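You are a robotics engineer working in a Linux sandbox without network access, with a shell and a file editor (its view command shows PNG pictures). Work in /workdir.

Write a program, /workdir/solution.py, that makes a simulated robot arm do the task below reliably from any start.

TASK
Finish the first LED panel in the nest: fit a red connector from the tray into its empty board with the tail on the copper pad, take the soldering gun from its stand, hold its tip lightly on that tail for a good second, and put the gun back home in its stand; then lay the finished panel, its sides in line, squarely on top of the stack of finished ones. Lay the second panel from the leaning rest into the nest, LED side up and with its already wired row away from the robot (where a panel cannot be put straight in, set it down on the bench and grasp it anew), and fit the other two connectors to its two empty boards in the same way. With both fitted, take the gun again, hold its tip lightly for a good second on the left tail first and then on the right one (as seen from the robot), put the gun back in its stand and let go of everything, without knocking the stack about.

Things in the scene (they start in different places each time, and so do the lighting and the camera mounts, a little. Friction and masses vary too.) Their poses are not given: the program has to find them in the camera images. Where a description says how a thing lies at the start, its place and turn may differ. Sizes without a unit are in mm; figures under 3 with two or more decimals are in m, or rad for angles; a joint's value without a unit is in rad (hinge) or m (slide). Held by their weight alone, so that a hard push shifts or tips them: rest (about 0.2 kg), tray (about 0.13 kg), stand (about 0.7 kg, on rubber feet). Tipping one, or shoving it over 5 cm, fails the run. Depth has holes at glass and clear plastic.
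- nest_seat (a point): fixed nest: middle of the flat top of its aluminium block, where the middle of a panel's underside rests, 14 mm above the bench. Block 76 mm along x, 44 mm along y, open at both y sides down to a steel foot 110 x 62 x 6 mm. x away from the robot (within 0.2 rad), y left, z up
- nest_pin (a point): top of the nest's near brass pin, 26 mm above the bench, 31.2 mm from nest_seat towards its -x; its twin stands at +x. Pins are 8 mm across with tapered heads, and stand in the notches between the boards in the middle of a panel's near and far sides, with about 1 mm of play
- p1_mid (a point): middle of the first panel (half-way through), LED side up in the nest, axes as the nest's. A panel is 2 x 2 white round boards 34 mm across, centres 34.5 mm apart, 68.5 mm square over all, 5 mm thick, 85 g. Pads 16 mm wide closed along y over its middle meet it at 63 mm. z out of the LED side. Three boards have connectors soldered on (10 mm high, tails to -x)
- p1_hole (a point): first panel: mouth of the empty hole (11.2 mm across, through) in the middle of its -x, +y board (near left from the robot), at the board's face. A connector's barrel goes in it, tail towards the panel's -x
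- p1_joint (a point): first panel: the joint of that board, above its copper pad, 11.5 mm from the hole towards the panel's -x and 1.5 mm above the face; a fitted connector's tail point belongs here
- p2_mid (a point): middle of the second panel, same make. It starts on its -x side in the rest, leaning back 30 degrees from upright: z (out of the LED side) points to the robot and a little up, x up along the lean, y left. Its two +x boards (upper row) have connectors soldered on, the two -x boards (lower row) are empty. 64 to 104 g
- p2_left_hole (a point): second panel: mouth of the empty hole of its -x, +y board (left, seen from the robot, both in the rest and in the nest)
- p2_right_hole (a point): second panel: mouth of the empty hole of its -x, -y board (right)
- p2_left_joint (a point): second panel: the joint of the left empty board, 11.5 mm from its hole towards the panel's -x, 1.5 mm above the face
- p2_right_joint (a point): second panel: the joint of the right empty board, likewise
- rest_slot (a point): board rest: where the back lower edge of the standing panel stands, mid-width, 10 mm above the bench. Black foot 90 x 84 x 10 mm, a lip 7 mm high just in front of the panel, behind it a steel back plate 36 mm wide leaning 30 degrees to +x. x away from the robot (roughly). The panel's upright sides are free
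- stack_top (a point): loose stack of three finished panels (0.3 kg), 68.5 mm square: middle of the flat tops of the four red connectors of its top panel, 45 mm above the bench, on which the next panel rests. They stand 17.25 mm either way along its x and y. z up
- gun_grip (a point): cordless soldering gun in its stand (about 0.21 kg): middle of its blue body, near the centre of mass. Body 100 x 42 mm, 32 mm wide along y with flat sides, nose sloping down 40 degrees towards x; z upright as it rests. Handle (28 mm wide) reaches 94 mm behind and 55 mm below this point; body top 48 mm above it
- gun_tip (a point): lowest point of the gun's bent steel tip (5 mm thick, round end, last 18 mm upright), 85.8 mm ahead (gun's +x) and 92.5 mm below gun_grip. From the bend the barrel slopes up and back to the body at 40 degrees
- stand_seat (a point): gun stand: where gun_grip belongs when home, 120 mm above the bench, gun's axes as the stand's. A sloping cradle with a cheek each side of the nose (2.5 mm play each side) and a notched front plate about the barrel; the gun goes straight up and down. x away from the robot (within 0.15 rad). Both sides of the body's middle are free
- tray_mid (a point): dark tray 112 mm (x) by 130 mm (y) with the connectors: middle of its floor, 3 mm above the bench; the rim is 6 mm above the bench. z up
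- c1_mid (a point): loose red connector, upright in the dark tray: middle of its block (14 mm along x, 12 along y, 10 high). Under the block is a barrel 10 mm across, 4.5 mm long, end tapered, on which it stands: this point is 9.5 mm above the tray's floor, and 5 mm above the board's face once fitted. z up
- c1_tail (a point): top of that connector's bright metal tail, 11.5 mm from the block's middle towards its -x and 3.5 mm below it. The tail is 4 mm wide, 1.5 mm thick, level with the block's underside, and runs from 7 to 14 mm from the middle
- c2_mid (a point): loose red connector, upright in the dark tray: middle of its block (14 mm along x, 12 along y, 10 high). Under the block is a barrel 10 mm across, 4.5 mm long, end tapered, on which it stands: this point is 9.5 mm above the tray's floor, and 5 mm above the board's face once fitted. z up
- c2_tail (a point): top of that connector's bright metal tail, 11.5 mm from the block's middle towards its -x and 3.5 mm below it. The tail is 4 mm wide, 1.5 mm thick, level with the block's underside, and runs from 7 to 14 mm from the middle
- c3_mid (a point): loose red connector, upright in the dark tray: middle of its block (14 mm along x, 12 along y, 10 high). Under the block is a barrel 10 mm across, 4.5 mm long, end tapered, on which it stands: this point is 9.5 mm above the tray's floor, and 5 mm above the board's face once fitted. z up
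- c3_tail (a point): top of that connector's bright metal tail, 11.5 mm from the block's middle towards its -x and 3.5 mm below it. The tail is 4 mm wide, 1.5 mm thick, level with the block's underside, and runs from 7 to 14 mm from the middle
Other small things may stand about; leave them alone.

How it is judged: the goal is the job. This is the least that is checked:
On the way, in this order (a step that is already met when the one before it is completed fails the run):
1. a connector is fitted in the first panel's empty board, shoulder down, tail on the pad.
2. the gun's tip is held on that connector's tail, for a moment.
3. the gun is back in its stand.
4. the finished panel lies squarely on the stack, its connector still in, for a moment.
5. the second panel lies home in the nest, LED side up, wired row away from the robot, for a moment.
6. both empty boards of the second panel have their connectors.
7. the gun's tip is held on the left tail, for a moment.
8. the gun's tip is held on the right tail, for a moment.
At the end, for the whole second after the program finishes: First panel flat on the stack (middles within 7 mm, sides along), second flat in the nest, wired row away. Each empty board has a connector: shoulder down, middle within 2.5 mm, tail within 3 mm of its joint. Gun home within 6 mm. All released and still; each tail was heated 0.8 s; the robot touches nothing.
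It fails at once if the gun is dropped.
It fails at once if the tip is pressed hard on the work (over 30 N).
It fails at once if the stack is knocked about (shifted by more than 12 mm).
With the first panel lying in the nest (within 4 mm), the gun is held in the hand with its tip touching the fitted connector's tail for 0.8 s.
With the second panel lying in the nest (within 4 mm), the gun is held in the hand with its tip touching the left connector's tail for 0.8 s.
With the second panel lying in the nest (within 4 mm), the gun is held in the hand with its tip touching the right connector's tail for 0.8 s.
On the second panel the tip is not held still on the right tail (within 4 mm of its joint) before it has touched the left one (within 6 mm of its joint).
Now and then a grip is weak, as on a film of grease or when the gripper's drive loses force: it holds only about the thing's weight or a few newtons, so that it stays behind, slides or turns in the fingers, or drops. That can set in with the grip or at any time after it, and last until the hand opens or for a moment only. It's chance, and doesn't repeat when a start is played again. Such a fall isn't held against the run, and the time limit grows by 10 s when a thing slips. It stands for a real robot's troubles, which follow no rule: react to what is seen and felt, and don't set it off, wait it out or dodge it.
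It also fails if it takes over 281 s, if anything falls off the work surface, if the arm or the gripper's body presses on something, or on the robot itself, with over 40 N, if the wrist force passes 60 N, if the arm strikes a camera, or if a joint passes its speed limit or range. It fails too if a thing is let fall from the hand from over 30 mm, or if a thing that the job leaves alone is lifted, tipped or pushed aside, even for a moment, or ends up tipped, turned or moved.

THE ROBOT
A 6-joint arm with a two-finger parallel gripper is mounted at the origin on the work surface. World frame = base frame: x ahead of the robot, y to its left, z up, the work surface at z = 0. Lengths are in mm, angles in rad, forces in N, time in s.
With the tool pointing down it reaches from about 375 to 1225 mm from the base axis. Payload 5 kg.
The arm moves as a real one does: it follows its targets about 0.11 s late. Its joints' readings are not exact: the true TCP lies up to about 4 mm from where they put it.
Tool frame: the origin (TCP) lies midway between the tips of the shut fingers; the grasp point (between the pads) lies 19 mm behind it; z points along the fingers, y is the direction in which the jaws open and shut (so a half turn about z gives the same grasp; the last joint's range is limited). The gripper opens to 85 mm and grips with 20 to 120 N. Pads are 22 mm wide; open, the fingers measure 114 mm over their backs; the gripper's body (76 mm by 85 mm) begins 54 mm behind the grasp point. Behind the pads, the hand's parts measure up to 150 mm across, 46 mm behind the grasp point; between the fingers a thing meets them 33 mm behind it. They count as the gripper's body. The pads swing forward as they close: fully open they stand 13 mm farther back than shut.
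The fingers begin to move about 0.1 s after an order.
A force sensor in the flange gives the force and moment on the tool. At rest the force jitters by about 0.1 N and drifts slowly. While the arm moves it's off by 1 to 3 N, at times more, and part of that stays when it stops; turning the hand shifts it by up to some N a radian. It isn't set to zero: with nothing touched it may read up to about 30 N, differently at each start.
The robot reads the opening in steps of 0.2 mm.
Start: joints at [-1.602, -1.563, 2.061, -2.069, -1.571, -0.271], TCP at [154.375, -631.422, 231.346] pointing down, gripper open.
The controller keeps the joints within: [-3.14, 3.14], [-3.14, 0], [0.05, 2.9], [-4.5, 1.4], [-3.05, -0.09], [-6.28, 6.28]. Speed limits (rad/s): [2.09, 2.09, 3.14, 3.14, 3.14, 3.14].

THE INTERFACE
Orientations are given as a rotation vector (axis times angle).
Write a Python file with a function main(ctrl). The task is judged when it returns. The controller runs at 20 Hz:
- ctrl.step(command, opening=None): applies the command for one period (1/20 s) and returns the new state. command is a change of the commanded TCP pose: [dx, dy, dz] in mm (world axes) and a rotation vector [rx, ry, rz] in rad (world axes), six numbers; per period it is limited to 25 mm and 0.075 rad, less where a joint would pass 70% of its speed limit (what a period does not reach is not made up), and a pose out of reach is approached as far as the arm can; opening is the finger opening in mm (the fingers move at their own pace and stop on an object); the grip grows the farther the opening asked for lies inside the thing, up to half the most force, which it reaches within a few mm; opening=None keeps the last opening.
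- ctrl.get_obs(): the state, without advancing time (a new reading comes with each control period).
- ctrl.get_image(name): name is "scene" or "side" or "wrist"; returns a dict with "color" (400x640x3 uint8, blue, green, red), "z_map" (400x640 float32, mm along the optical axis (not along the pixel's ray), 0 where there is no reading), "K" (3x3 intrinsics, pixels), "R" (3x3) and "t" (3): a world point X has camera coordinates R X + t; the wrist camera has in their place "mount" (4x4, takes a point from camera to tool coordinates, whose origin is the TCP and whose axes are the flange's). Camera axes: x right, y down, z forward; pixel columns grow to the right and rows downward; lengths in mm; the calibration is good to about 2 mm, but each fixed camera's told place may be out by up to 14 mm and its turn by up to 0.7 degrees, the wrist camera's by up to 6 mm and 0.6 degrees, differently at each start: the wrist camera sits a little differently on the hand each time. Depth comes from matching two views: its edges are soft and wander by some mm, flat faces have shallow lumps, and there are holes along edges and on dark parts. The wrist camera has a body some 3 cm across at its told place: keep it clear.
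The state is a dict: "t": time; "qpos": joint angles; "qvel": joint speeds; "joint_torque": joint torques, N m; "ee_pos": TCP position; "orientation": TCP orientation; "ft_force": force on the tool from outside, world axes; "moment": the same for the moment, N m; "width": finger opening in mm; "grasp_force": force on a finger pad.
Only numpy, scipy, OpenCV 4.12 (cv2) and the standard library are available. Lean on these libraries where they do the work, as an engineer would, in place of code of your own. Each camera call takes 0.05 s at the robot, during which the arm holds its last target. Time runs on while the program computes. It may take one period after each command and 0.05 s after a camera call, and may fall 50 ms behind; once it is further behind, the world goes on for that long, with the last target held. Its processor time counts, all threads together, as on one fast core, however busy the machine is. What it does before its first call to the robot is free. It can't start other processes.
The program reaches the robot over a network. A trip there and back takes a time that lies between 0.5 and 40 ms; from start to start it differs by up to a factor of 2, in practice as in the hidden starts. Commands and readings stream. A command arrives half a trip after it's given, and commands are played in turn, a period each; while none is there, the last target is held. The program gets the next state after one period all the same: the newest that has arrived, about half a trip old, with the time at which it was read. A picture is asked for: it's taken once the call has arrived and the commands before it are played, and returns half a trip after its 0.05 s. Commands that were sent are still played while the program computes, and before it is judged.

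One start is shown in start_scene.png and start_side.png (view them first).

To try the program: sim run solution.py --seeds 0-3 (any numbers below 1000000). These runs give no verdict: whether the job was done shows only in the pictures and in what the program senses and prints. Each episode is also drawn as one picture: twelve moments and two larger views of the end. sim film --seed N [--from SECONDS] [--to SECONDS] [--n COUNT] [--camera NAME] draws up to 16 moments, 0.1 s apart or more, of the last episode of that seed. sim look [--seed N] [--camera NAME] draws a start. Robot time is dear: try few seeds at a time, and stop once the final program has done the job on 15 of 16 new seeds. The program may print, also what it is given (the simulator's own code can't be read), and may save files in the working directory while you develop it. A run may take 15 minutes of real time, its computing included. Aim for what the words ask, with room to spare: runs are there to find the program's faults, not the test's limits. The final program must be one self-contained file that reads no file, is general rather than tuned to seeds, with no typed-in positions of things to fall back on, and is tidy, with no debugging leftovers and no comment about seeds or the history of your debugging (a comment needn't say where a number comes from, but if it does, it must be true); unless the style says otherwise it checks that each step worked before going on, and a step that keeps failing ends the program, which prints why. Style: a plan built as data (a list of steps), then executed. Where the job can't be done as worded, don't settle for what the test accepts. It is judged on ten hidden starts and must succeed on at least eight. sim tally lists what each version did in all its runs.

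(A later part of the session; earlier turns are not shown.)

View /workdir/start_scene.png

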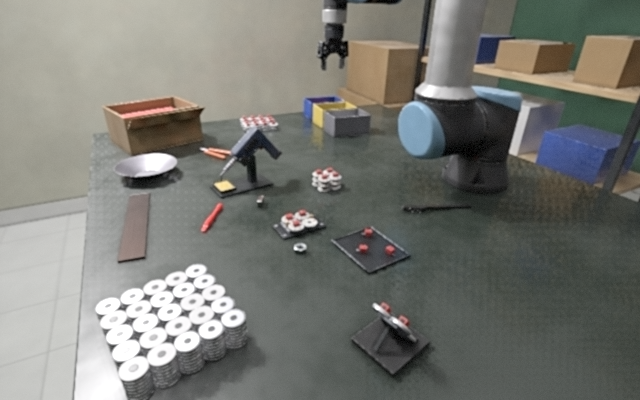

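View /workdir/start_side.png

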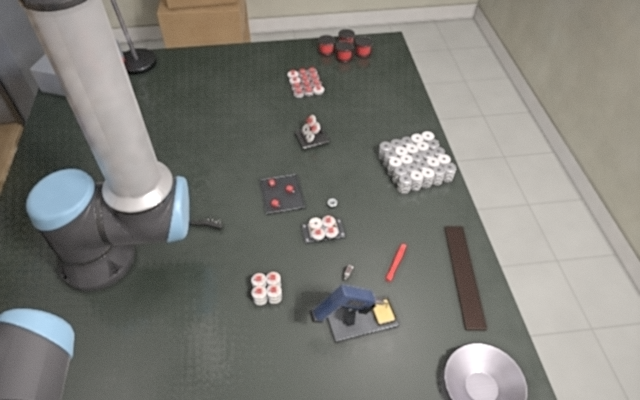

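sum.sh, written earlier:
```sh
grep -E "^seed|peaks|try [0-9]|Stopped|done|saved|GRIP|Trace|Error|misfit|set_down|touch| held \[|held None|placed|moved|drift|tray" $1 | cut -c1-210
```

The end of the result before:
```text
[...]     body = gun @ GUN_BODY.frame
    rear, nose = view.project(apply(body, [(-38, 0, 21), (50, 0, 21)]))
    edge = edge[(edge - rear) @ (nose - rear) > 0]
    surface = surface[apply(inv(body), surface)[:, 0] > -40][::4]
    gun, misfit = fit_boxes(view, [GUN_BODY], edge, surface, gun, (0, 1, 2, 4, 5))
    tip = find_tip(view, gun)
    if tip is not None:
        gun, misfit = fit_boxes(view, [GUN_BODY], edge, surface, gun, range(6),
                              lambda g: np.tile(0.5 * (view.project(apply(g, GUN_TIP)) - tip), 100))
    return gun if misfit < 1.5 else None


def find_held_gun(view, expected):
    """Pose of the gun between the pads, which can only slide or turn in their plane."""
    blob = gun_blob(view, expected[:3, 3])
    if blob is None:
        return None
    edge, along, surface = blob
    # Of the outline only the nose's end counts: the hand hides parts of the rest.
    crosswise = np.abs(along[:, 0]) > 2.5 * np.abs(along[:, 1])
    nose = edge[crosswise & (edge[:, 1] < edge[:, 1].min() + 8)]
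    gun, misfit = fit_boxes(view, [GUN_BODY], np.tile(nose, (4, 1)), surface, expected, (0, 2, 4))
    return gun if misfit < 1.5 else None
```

```bash
cd /workdir && sim run dev/run.py --seeds 20-23 > logs/d.txt 2>&1; grep -E "^seed|peaks|try [0-9]|Stopped|Job done|saved|GRIP|Trace|Error" logs/d.txt | cut -c1-250
```

```text
seed 20: ran (174.34 s, 0.92 s of it while the program computed)
  peaks (forces smoothed over 0.04 s; joint_speed as a share of its limit): {'wrist_N': 9.86, 'joint_speed': 0.53}
    117.8 s: fit the right connector, try 1: the connector has slipped out of the fingers
    Job done after 172.8 s.
    saved /workdir/data/r_22327379
    GRIPLOSS [(104.1, 8.5), (117.2, 4.2)]
seed 21: ran (174.64 s, 0.42 s of it while the program computed)
  peaks (forces smoothed over 0.04 s; joint_speed as a share of its limit): {'wrist_N': 9.82, 'joint_speed': 0.54}
    37.0 s: take the gun, try 1: the gun slips in the fingers
    Job done after 173.1 s.
    saved /workdir/data/r_22325585
    GRIPLOSS [(94.4, 4.0)]
seed 22: ran (166.05 s, 0.57 s of it while the program computed)
  peaks (forces smoothed over 0.04 s; joint_speed as a share of its limit): {'wrist_N': 9.92, 'joint_speed': 0.53}
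    Job done after 164.5 s.
    saved /workdir/data/r_22322803
    GRIPLOSS []
seed 23: ran (163.15 s, 0.48 s of it while the program computed)
  peaks (forces smoothed over 0.04 s; joint_speed as a share of its limit): {'wrist_N': 8.76, 'joint_speed': 0.54}
    Job done after 161.5 s.
    saved /workdir/data/r_22321242
    GRIPLOSS []
seed 20 drawn, picture: /workdir/pics/film_43_20.png
seed 21 drawn, picture: /workdir/pics/film_43_21.png
seed 22 drawn, picture: /workdir/pics/film_43_22.png
seed 23 drawn, picture: /workdir/pics/film_43_23.png
```

```bash
cd /workdir && sh dev/sum.sh logs/d.txt | grep -v ": done" | cut -c1-170; sim tally | tail -3
```

View /workdir/pics/film_43_20.png

```text
seed 20: ran (174.34 s, 0.92 s of it while the program computed)
  peaks (forces smoothed over 0.04 s; joint_speed as a share of its limit): {'wrist_N': 9.86, 'joint_speed': 0.53}
      18.6 [85.5 0N] tray [519.2, 109.3, 13.8, -0.0, -0.0, -150.5] 0.29 6.2
      27.7 [9.3 59N] held [0.8, -0.0, -0.2, -0.0, -1.1, -0.0]
      30.0 [9.3 59N] set_down True 0.67
      43.8 [31.1 61N] moved [-0.68 -0.   -0.52]
      43.8 [31.1 61N] drift [0.3, -0.4, 0.6, 0.0, 0.0, 0.0]
      46.9 [31.1 61N] touch True 0.84
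      49.3 [31.1 61N] moved [-0.73  0.   -0.58]
      59.1 [31.1 61N] set_down True -0.03
      72.3 [60.2 57N] held [0.1, -0.1, -1.7, -0.1, -0.0, 0.2]
      75.0 [60.2 57N] set_down True -0.12
      77.4 [75.9 0N] placed [-0.4, -0.4, 0.0, 0.0, 0.0, -0.2]
      89.4 [61.5 63N] held [-0.8, -0.0, -1.5, 0.1, 0.7, -0.0]
      93.6 [61.5 63N] set_down True 0.02
      96.3 [75.9 0N] placed [0.4, -0.2, -0.0, 0.0, 0.0, -0.1]
      98.2 [75.9 0N] tray [476.0, 152.8, 13.6, 0.0, 0.0, 62.8] 0.23 3.0
     105.1 [11.5 9N] held [0.5, 0.0, 0.2, 0.0, -2.8, -0.0]
     108.2 [11.8 9N] set_down False -1.29
     112.2 [19.1 0N] tray [459.7, 88.5, 14.0, -0.0, -0.0, -101.6] 0.3 4.3
    117.8 s: fit the right connector, try 1: the connector has slipped out of the fingers
     122.0 [4.0 0N] tray [459.4, 87.5, 13.8, -0.0, -0.0, -103.4] 0.54 5.8
          stray [459.4, 87.5, 13.8, -0.0, -0.0, -103.4] 0.54 | [459.5, 87.3, 13.7, -11.4, 0.7, 77.7] [-0.11  0.15  0.98] 0.26
     130.4 [9.3 59N] held [0.5, 0.0, -0.2, -0.0, -0.4, -0.0]
     132.8 [9.3 59N] set_down True 0.69
     146.3 [31.1 61N] moved [-0.5  -0.   -0.24]
     146.3 [31.1 61N] drift [0.3, -0.4, 0.4, 0.0, 0.0, 0.3]
     149.4 [31.1 61N] touch True 0.84
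     151.8 [31.1 61N] moved [-0.48  0.   -0.24]
     152.9 [31.1 61N] moved [-0.25 -0.   -0.05]
     152.9 [31.1 61N] drift [0.0, -0.4, 0.6, 0.0, 0.0, 0.3]
     155.9 [31.1 61N] touch True 1.01
     158.3 [31.1 61N] moved [-0.12 -0.   -0.02]
     167.9 [31.1 61N] set_down True 0.13
    Job done after 172.8 s.
    saved /workdir/data/r_22327379
    GRIPLOSS [(104.1, 8.5), (117.2, 4.2)]
seed 21: ran (174.64 s, 0.42 s of it while the program computed)
  peaks (forces smoothed over 0.04 s; joint_speed as a share of its limit): {'wrist_N': 9.82, 'joint_speed': 0.54}
      18.9 [85.5 0N] tray [514.4, 206.7, 13.7, 0.0, 0.0, 65.7] 0.32 3.1
      26.0 [9.3 59N] held [0.3, 0.0, -0.3, 0.0, -1.7, 0.0]
      28.4 [9.3 59N] set_down True 0.59
    37.0 s: take the gun, try 1: the gun slips in the fingers
      39.6 [31.5 17N] set_down True -0.36
      51.6 [31.1 61N] moved [-0.41 -0.   -0.32]
      51.6 [31.1 61N] drift [0.3, -0.1, 0.7, 0.0, 0.0, 1.8]
      54.9 [31.1 61N] touch True 0.32
      57.5 [31.1 61N] moved [-0.5   0.   -0.34]
      67.5 [31.1 61N] set_down True -0.14
      81.7 [60.4 56N] held [0.1, -0.1, -1.7, -0.0, -0.1, 0.2]
      84.4 [60.4 56N] set_down True -0.01
      86.8 [75.9 0N] placed [-0.6, 0.1, -0.0, 0.0, 0.0, -0.2]
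      99.4 [59.7 58N] held [-1.2, -0.1, -7.2, -0.0, -1.1, 0.0]
     100.2 [59.7 58N] held [-0.0, -0.0, -0.0, -0.0, 0.0, 0.0]
     104.4 [59.7 58N] set_down True -0.05
     107.0 [75.9 0N] placed [0.9, -0.2, -0.0, 0.0, 0.0, 0.0]
     109.0 [75.9 0N] tray [508.3, 139.4, 13.9, 0.0, 0.0, -50.4] 0.25 3.1
     115.6 [9.3 59N] held [0.3, -0.0, -0.1, 0.0, -1.2, 0.0]
     118.0 [9.3 59N] set_down True 0.55
     121.9 [19.1 0N] tray [558.4, 162.9, 14.0, 0.0, 0.0, -88.9] 0.37 3.5
     129.5 [9.3 59N] held [0.4, -0.0, -0.1, 0.0, -1.8, -0.0]
     132.0 [9.3 59N] set_down True 0.46
     145.5 [31.1 61N] moved [-0.46 -0.   -0.49]
     145.5 [31.1 61N] drift [0.3, -0.2, 0.7, 0.0, 0.0, 1.5]
     148.8 [31.1 61N] touch True 0.3
     151.4 [31.1 61N] moved [-0.4  -0.   -0.45]
     152.5 [31.1 61N] moved [-0.06 -0.   -0.21]
     152.5 [31.1 61N] drift [0.1, -0.2, 0.6, 0.0, 0.0, 1.3]
     155.9 [31.1 61N] touch True 0.22
     158.5 [31.1 61N] moved [-0.03 -0.   -0.21]
     168.1 [31.1 61N] set_down True 0.03
    Job done after 173.1 s.
    saved /workdir/data/r_22325585
    GRIPLOSS [(94.4, 4.0)]
seed 22: ran (166.05 s, 0.57 s of it while the program computed)
  peaks (forces smoothed over 0.04 s; joint_speed as a share of its limit): {'wrist_N': 9.92, 'joint_speed': 0.53}
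      19.4 [85.5 0N] tray [488.9, 242.2, 13.7, 0.0, 0.0, 84.5] 0.34 4.3
      26.9 [9.3 59N] held [0.8, 0.0, -0.1, 0.0, 1.4, -0.0]
      29.4 [9.3 59N] set_down True 0.47
      43.2 [31.1 61N] moved [-0.24 -0.   -0.35]
      43.2 [31.1 61N] drift [0.2, -0.4, 0.7, 0.0, 0.0, 1.6]
      46.6 [31.1 61N] touch True 0.19
      49.1 [31.1 61N] moved [-0.31  0.   -0.35]
      58.9 [31.1 61N] set_down True 0.12
      72.3 [60.4 57N] held [0.1, -0.1, -1.7, -0.2, -0.2, 0.3]
      75.2 [60.4 57N] set_down True -0.28
      77.6 [75.9 0N] placed [-0.5, 0.2, -0.3, 0.0, 0.0, -0.1]
      89.6 [59.9 63N] held [-0.5, -0.2, -6.6, 0.9, 0.7, 0.2]
      90.6 [59.9 63N] held [0.0, 0.0, 0.0, -0.0, 0.0, -0.0]
      94.8 [59.9 63N] set_down True 0.04
      97.4 [75.9 0N] placed [0.0, -0.1, -0.1, 0.0, 0.0, -0.2]
      99.4 [75.9 0N] tray [494.6, 178.0, 14.0, 0.0, 0.0, 27.5] 0.37 4.9
     106.0 [9.3 59N] held [1.0, -0.0, 0.1, 0.0, 2.2, 0.0]
     108.6 [9.3 59N] set_down True 0.38
     112.7 [19.1 0N] tray [548.4, 213.3, 14.0, 0.0, 0.0, 91.3] 0.45 5.1
     120.3 [9.3 59N] held [0.7, 0.0, -0.1, -0.0, 3.4, -0.0]
     122.8 [9.3 59N] set_down True 0.51
     136.7 [31.1 61N] moved [ 0.01  0.   -0.16]
     136.7 [31.1 61N] drift [-0.0, -0.3, 0.8, 0.0, 0.0, 2.0]
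     140.1 [31.1 61N] touch True 0.13
     142.7 [31.1 61N] moved [-0.12 -0.   -0.04]
     143.8 [31.1 61N] moved [ 0.08 -0.   -0.27]
     143.8 [31.1 61N] drift [-0.1, -0.4, 0.4, 0.0, 0.0, 1.1]
     147.2 [31.1 61N] touch True 0.29
     149.9 [31.1 61N] moved [-0.02  0.   -0.17]
     159.5 [31.1 61N] set_down True 0.11
    Job done after 164.5 s.
    saved /workdir/data/r_22322803
    GRIPLOSS []
seed 23: ran (163.15 s, 0.48 s of it while the program computed)
  peaks (forces smoothed over 0.04 s; joint_speed as a share of its limit): {'wrist_N': 8.76, 'joint_speed': 0.54}
      19.2 [85.5 0N] tray [431.9, 184.5, 14.0, 0.0, 0.0, 3.7] 0.41 4.6
      25.7 [9.3 59N] held [0.6, 0.0, 0.1, 0.0, 1.2, -0.0]
      28.2 [9.3 59N] set_down True 0.31
      42.3 [31.1 61N] moved [-0.2  -0.   -0.26]
      42.3 [31.1 61N] drift [0.1, -0.1, 0.4, 0.0, 0.0, 0.5]
      45.6 [31.1 61N] touch True 0.31
      48.3 [31.1 61N] moved [-0.08 -0.   -0.29]
      58.1 [31.1 61N] set_down True 0.12
      72.0 [60.4 56N] held [-0.0, -0.2, -1.7, -0.2, -0.1, 0.2]
      74.8 [60.4 57N] set_down True -0.17
      77.2 [75.9 0N] placed [-0.4, 0.1, -0.1, 0.0, 0.0, -0.1]
      88.7 [61.3 65N] held [-1.3, -0.0, -1.8, -0.6, -0.1, 0.1]
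      92.9 [61.3 65N] set_down True -0.04
      95.7 [75.9 0N] placed [0.7, -0.2, 0.0, 0.0, 0.0, -0.3]
      97.7 [75.9 0N] tray [451.1, 120.2, 14.3, 0.0, 0.0, -6.3] 0.27 5.0
     103.8 [9.3 59N] held [0.9, 0.0, -0.1, 0.0, 2.8, 0.0]
     106.3 [9.3 59N] set_down True 0.51
     110.3 [19.1 0N] tray [496.8, 158.1, 14.1, 0.0, 0.0, -80.4] 0.48 6.1
     117.7 [9.3 59N] held [0.8, -0.0, -0.2, -0.0, 1.4, -0.0]
     120.2 [9.3 59N] set_down True 0.57
     134.0 [31.1 61N] moved [-0.02  0.   -0.19]
     134.0 [31.1 61N] drift [0.0, -0.0, 0.2, 0.0, 0.0, -0.8]
     137.3 [31.1 61N] touch True 0.31
     139.9 [31.1 61N] moved [-0.2   0.   -0.34]
     141.0 [31.1 61N] moved [ 0.03 -0.   -0.16]
     141.0 [31.1 61N] drift [-0.1, -0.1, 0.4, 0.0, 0.0, -0.5]
     144.4 [31.1 61N] touch True 0.23
     146.9 [31.1 61N] moved [ 0.1   0.   -0.29]
     156.5 [31.1 61N] set_down True 0.11
    Job done after 161.5 s.
    saved /workdir/data/r_22321242
    GRIPLOSS []
seed 20 drawn, picture: /workdir/pics/film_43_20.png
seed 21 drawn, picture: /workdir/pics/film_43_21.png
seed 22 drawn, picture: /workdir/pics/film_43_22.png
seed 23 drawn, picture: /workdir/pics/film_43_23.png
version 17, dev/injA.py: 1 runs, on seeds 6; peak wrist force 10 N, highest fall 6 mm, largest shift of a thing to be left alone 0 mm
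version 18, dev/run.py: 4 runs, on seeds 20-23; peak wrist force 10 N, highest fall 1 mm, largest shift of a thing to be left alone 4 mm
The program as it stands hasn't run.
```

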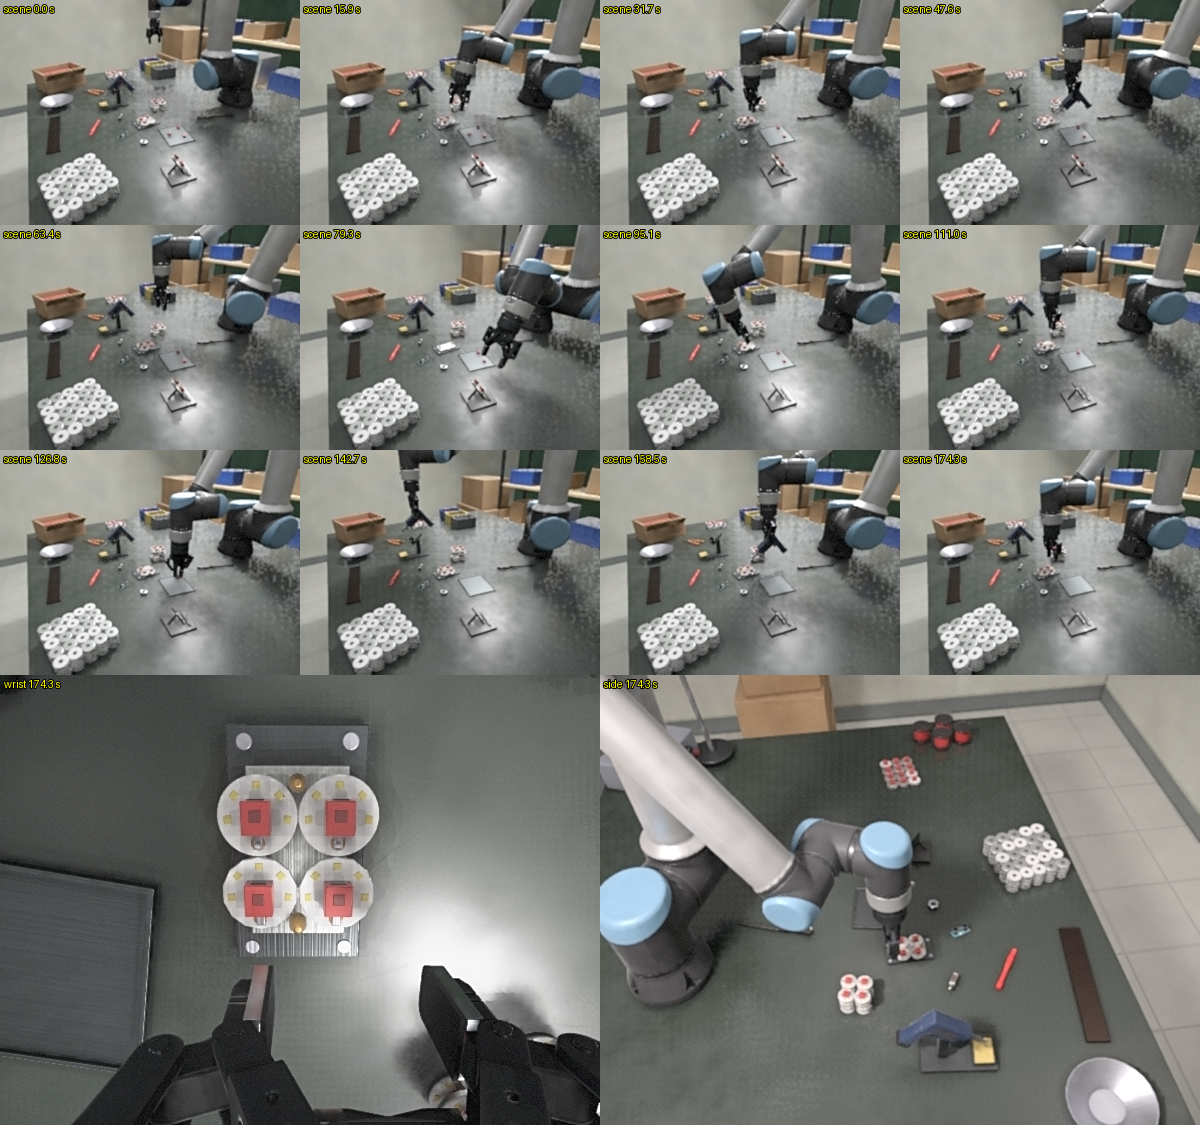

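```bash
cd /workdir && grep -n -E "^seed| rest | panel \[|panel None" logs/d.txt | cut -c1-150; cat dev/lg.py; cat dev/show.py; python3 dev/lg.py 22325585 91.5 97 2
```

```text
1:seed 20: ran (174.34 s, 0.92 s of it while the program computed)
9:      16.9 [85.5 0N] panel [554.9, -26.0, 17.4, -0.3, -0.2, 0.4]
14:      32.0 [19.1 0N] panel [554.9, -26.0, 17.4, -0.1, -0.0, 0.4]
38:      65.4 [55.9 0N] panel [554.9, -26.0, 17.4, -0.2, -0.2, 0.4]
42:      77.4 [75.9 0N] panel [420.8, -141.4, 48.4, -0.3, -0.1, -12.9]
46:      77.5 [75.9 0N] panel [420.8, -141.4, 48.5, -0.1, -0.1, -12.9]
49:      79.8 [75.9 0N] rest [613.0, 303.3, 41.3, -4.4, -58.3, -7.6]
51:      80.9 [75.9 0N] panel [612.9, 303.5, 41.5, -4.5, -58.2, -7.7]
54:      96.3 [75.9 0N] panel [555.3, -26.2, 17.4, -0.2, -0.2, 0.3]
57:      96.4 [75.9 0N] panel [555.3, -26.2, 17.4, -0.2, -0.1, 0.3]
62:     110.3 [19.1 0N] panel [555.3, -26.2, 17.4, -0.0, -0.1, 0.3]
65:     110.5 [19.1 0N] panel [555.3, -26.2, 17.4, 0.0, -0.2, 0.3]
70:     120.2 [4.0 0N] panel [555.3, -26.2, 17.4, -0.0, -0.2, 0.3]
77:     134.6 [19.1 0N] panel [555.3, -26.2, 17.4, 0.0, -0.1, 0.3]
106:     172.6 [55.9 0N] panel [555.3, -26.2, 17.5, -0.3, -0.2, 0.3]
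109:     172.8 [55.9 0N] panel [555.3, -26.2, 17.5, -0.3, -0.1, 0.3]
116:seed 21: ran (174.64 s, 0.42 s of it while the program computed)
124:      17.1 [85.5 0N] panel [596.5, 18.8, 17.4, -0.3, -0.1, -9.5]
129:      30.3 [19.1 0N] panel [596.6, 18.8, 17.5, -0.2, -0.3, -9.5]
158:      74.1 [55.9 0N] panel [596.5, 18.9, 17.4, -0.2, -0.4, -9.5]
162:      86.8 [75.9 0N] panel [459.4, -206.0, 48.3, -0.3, -0.1, 3.8]
166:      86.9 [75.9 0N] panel [459.4, -206.0, 48.3, -0.2, -0.1, 3.8]
169:      89.4 [75.9 0N] rest [603.7, 378.1, 42.0, 4.3, -57.9, 7.9]
171:      90.5 [75.9 0N] panel [603.8, 378.0, 41.9, 4.2, -58.0, 7.8]
175:     107.0 [75.9 0N] panel [597.4, 18.5, 17.5, -0.2, -0.1, -9.5]
178:     107.1 [75.9 0N] panel [597.4, 18.5, 17.5, -0.2, -0.1, -9.5]
183:     120.0 [19.1 0N] panel [597.4, 18.5, 17.5, -0.2, -0.2, -9.5]
186:     120.1 [19.1 0N] panel [597.4, 18.5, 17.5, -0.1, -0.2, -9.5]
192:     133.8 [19.1 0N] panel [597.4, 18.5, 17.5, -0.1, -0.1, -9.5]
221:     172.9 [55.9 0N] panel [597.4, 18.5, 17.5, -0.1, -0.2, -9.5]
224:     173.1 [55.9 0N] panel [597.4, 18.5, 17.5, -0.2, -0.3, -9.5]
231:seed 22: ran (166.05 s, 0.57 s of it while the program computed)
239:      17.4 [85.5 0N] panel [580.0, -8.2, 17.3, -0.2, -0.1, 3.4]
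244:      31.4 [19.1 0N] panel [580.0, -8.2, 17.3, -0.3, -0.1, 3.4]
268:      65.3 [55.9 0N] panel [580.0, -8.1, 17.3, -0.3, -0.2, 3.4]
272:      77.6 [75.9 0N] panel [455.8, -145.8, 48.2, -0.2, -0.0, 24.4]
276:      77.7 [75.9 0N] panel [455.8, -145.8, 48.2, -0.2, 0.1, 24.4]
279:      80.4 [75.9 0N] rest [596.7, 364.3, 41.9, -5.7, -57.7, -10.0]
281:      80.5 [75.9 0N] panel [596.7, 364.3, 41.8, -5.7, -57.7, -10.0]
285:      97.4 [75.9 0N] panel [580.0, -8.3, 17.3, -0.3, -0.1, 3.2]
288:      97.5 [75.9 0N] panel [580.0, -8.3, 17.3, -0.4, -0.1, 3.2]
293:     110.6 [19.1 0N] panel [580.0, -8.3, 17.3, -0.4, -0.1, 3.2]
296:     110.7 [19.1 0N] panel [580.0, -8.3, 17.3, -0.2, -0.1, 3.2]
302:     124.7 [19.1 0N] panel [580.0, -8.3, 17.3, -0.3, -0.1, 3.2]
331:     164.3 [55.9 0N] panel [580.0, -8.2, 17.3, -0.2, -0.1, 3.2]
334:     164.5 [55.9 0N] panel [580.0, -8.2, 17.3, -0.2, -0.3, 3.2]
341:seed 23: ran (163.15 s, 0.48 s of it while the program computed)
349:      17.3 [85.5 0N] panel [608.8, 42.2, 17.6, -0.1, -0.2, -9.0]
354:      30.2 [19.1 0N] panel [608.8, 42.1, 17.6, -0.2, -0.2, -9.0]
378:      64.7 [55.9 0N] panel [608.8, 42.2, 17.6, -0.1, -0.2, -9.0]
382:      77.2 [75.9 0N] panel [438.7, -124.9, 48.4, -0.3, -0.1, 0.7]
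386:      77.3 [75.9 0N] panel [438.7, -124.9, 48.4, -0.2, -0.1, 0.7]
389:      79.7 [75.9 0N] rest [606.6, 286.4, 41.7, -0.3, -57.9, -0.7]
391:      80.5 [75.9 0N] panel [606.6, 286.4, 41.9, -0.2, -57.8, -0.7]
394:      95.7 [75.9 0N] panel [609.4, 41.9, 17.6, -0.2, -0.1, -9.3]
397:      95.8 [75.9 0N] panel [609.4, 41.9, 17.6, -0.2, -0.2, -9.3]
402:     108.3 [19.1 0N] panel [609.4, 41.9, 17.6, -0.3, -0.0, -9.3]
405:     108.5 [19.1 0N] panel [609.4, 41.9, 17.6, -0.3, -0.2, -9.3]
411:     122.1 [19.1 0N] panel [609.4, 41.9, 17.6, -0.3, -0.1, -9.3]
440:     161.3 [55.9 0N] panel [609.4, 41.9, 17.6, -0.1, -0.2, -9.3]
443:     161.5 [55.9 0N] panel [609.4, 41.9, 17.6, -0.2, -0.1, -9.3]
450:seed 20 drawn, picture: /workdir/pics/film_43_20.png
451:seed 21 drawn, picture: /workdir/pics/film_43_21.png
452:seed 22 drawn, picture: /workdir/pics/film_43_22.png
453:seed 23 drawn, picture: /workdir/pics/film_43_23.png
import numpy as np, pickle, glob,sys,os
np.set_printoptions(precision=2,suppress=True,linewidth=200)
f=sys.argv[1]; f=max(glob.glob('data/r_*'),key=os.path.getmtime) if f=='last' else glob.glob(f'data/r_*{f}*')[0]
D=dict(log=pickle.load(open(f+'/log.pkl','rb')),shots=sum((pickle.load(open(g,'rb')) for g in sorted(glob.glob(f+'/s*'))),[])) if os.path.isdir(f) else pickle.load(open(f,'rb'));t0,t1=map(float,sys.argv[2:4]);k=int(sys.argv[4]) if len(sys.argv)>4 else 1
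for o in [o for o in D['log'] if t0<=o['t']<=t1][::k]:print('%.2f'%o['t'],o['ee_pos'],o['ft_force'],o['moment'],round(o['width'],1),round(o['grasp_force'],1))
import numpy as np, pickle, glob, cv2,sys,os
# show.py file t0 t1 [crop x y w]
f=sys.argv[1]; f=max(glob.glob('data/r_*'),key=os.path.getmtime) if f=='last' else glob.glob(f'data/r_*{f}*')[0]
D=dict(log=pickle.load(open(f+'/log.pkl','rb')),shots=sum((pickle.load(open(g,'rb')) for g in sorted(glob.glob(f+'/s*'))),[])) if os.path.isdir(f) else pickle.load(open(f,'rb'));t0,t1=map(float,sys.argv[2:4]);ims=[]
for s in D['shots']:
    if t0<=s['obs']['t']<=t1:
        im=s['color'].copy()
        if len(sys.argv)>4:
            x,y,w=map(int,sys.argv[4:7]);im=cv2.resize(im[y:y+w,x:x+w],(480,480),interpolation=cv2.INTER_CUBIC)
        cv2.putText(im,'%.1f'%s['obs']['t'],(5,20),0,.7,(0,255,255),2);ims.append(im)
n=4 if len(sys.argv)>4 else 3
while len(ims)%n: ims.append(0*ims[0])
cv2.imwrite('pics/z.png',np.vstack([np.hstack(ims[i:i+n]) for i in range(0,len(ims),n)]))
91.54 [584.34 372.21  86.95] [-8.43  8.66 -0.4 ] [-0.15  1.14 -0.18] 77.9 0.0
91.64 [589.75 375.09  86.88] [-8.3   8.36 -1.53] [-0.16  1.16 -0.19] 77.9 0.0
91.74 [591.55 376.06  86.73] [-8.31  7.54 -0.35] [-0.17  1.19 -0.17] 77.9 0.0
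91.84 [592.   376.31  84.57] [-8.09  8.51 -0.21] [-0.16  1.12 -0.22] 77.9 0.0
91.94 [592.11 376.37  76.89] [-7.74  8.24  0.22] [-0.16  1.17 -0.19] 77.9 0.0
92.04 [592.03 376.3   66.52] [-7.63  8.43 -1.03] [-0.17  1.27 -0.22] 77.9 0.0
92.14 [591.88 376.2   59.66] [-7.79  7.14 -1.58] [-0.18  1.29 -0.2 ] 77.9 0.0
92.24 [592.14 376.21  57.43] [-8.53  7.8  -0.87] [-0.18  1.22 -0.18] 77.9 0.0
92.34 [593.67 376.53  55.33] [-8.47  7.84 -0.81] [-0.18  1.2  -0.19] 77.9 0.0
92.44 [596.62 376.97  51.47] [-7.49  8.01 -0.48] [-0.17  1.22 -0.22] 77.9 0.0
92.54 [600.03 377.46  46.92] [-7.66  7.98 -0.26] [-0.17  1.22 -0.2 ] 77.9 0.0
92.64 [603.51 377.96  42.27] [-8.12  8.13 -0.65] [-0.17  1.2  -0.2 ] 77.9 0.0
92.74 [607.   378.47  37.63] [-7.48  8.43 -0.28] [-0.17  1.21 -0.22] 77.9 0.0
92.84 [610.27 378.93  33.26] [-7.76  7.85 -0.31] [-0.16  1.22 -0.19] 77.9 0.0
92.94 [612.26 379.2   30.53] [-8.35  8.57 -0.72] [-0.17  1.21 -0.22] 77.9 0.0
93.04 [612.82 379.28  29.77] [-8.59  8.26 -0.2 ] [-0.17  1.23 -0.2 ] 77.9 0.0
93.14 [612.91 379.31  29.69] [-8.65  7.9  -0.34] [-0.16  1.23 -0.19] 77.9 0.0
93.24 [612.93 379.32  29.7 ] [-8.68  8.01 -0.23] [-0.16  1.23 -0.19] 77.9 0.0
93.34 [612.93 379.32  29.71] [-8.74  8.06 -0.21] [-0.17  1.22 -0.19] 77.9 0.0
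93.44 [612.93 379.33  29.71] [-8.64  7.96 -0.45] [-0.16  1.22 -0.2 ] 76.1 0.0
93.54 [612.93 379.33  29.71] [-8.53  8.21 -0.23] [-0.17  1.23 -0.19] 72.4 0.0
93.64 [612.93 379.33  29.71] [-8.49  8.1  -0.44] [-0.17  1.23 -0.2 ] 68.6 0.0
93.74 [613.   379.36  29.85] [-10.28   7.92   4.61] [-0.08  0.74 -0.21] 65.0 14.6
93.84 [613.07 379.39  29.96] [-10.33   7.89   3.31] [-0.13  0.9  -0.22] 64.8 15.8
93.94 [613.06 379.39  29.97] [-10.21   8.01   3.1 ] [-0.12  0.89 -0.2 ] 64.8 15.8
94.04 [612.62 379.36  30.31] [-7.68  8.16 -0.65] [-0.14  1.16 -0.19] 64.8 15.5
94.14 [612.42 379.3   30.6 ] [-9.25  7.84  2.58] [-0.11  0.97 -0.2 ] 62.4 52.5
94.24 [612.43 379.3   30.7 ] [-9.5   7.83  2.35] [-0.1   0.96 -0.18] 61.7 62.3
94.34 [612.38 379.27  30.6 ] [-7.69  7.99 -0.92] [-0.16  1.15 -0.21] 62.6 27.4
94.44 [612.43 379.27  30.62] [-7.52  7.77  0.41] [-0.14  0.98 -0.2 ] 65.7 3.2
94.54 [612.43 379.26  30.61] [-7.54  7.84  0.22] [-0.13  0.99 -0.2 ] 65.9 2.1
94.64 [612.43 379.26  30.61] [-7.63  8.16  0.19] [-0.13  0.99 -0.19] 65.9 2.1
94.74 [612.36 379.23  30.98] [-7.82  8.41 -0.58] [-0.15  1.13 -0.2 ] 65.9 1.6
94.84 [612.25 379.2   33.46] [-9.07  7.61 -1.12] [-0.21  1.42 -0.2 ] 62.8 22.5
94.94 [612.26 379.2   37.73] [-7.73  7.84 -1.75] [-0.19  1.33 -0.2 ] 59.7 57.7
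95.04 [612.28 379.22  42.42] [-7.99  7.9  -2.2 ] [-0.2   1.33 -0.18] 59.7 57.7
95.14 [612.29 379.23  47.08] [-8.59  8.31 -1.74] [-0.21  1.3  -0.2 ] 59.7 57.7
95.24 [612.34 379.26  50.5 ] [-8.24  8.3  -1.83] [-0.2   1.26 -0.21] 59.7 57.7
95.34 [612.28 379.22  52.2 ] [-7.67  8.77 -2.44] [-0.21  1.34 -0.2 ] 59.7 57.7
95.44 [612.15 379.13  57.48] [-8.3   7.95 -2.67] [-0.22  1.41 -0.21] 59.7 57.7
95.54 [612.19 379.14  69.91] [-7.58  8.49 -2.15] [-0.21  1.38 -0.22] 59.7 57.7
95.64 [612.36 379.25  85.47] [-8.77  7.34 -0.79] [-0.2   1.26 -0.19] 59.7 57.8
95.74 [612.48 379.34  97.17] [-7.86  7.73 -0.17] [-0.18  1.21 -0.2 ] 59.7 57.8
95.84 [612.47 379.29 101.61] [-8.14  8.62 -1.07] [-0.19  1.27 -0.21] 59.7 57.8
95.94 [612.3  378.67 102.22] [-7.9   8.67 -1.7 ] [-0.16  1.32 -0.18] 59.7 57.8
96.04 [612.02 375.8  102.12] [-8.37  8.67 -2.72] [-0.13  1.31 -0.14] 59.7 57.8
96.14 [611.55 368.43 101.98] [-8.2   8.62 -1.93] [-0.1   1.3  -0.13] 59.7 57.8
96.24 [610.87 355.69 101.92] [-8.14  9.05 -1.81] [-0.12  1.22 -0.15] 59.7 57.8
96.34 [610.02 338.77 101.96] [-8.6   7.92 -1.16] [-0.16  1.11 -0.2 ] 59.7 57.8
96.44 [609.02 319.87 102.03] [-8.66  8.96 -0.99] [-0.18  0.97 -0.19] 59.7 57.8
96.54 [607.94 300.5  102.08] [-7.88  8.97 -2.26] [-0.21  0.82 -0.21] 59.7 57.8
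96.64 [606.8  281.07 102.09] [-8.51  9.27 -0.84] [-0.21  0.71 -0.17] 59.7 57.8
96.74 [605.65 261.64 102.08] [-9.04  9.8  -2.18] [-0.21  0.57 -0.15] 59.7 57.8
96.84 [604.5  242.2  102.08] [-9.71  8.99 -1.19] [-0.23  0.44 -0.16] 59.7 57.8
96.94 [603.34 222.78 102.08] [-8.78  8.51 -2.24] [-0.25  0.28 -0.13] 59.7 57.8
```

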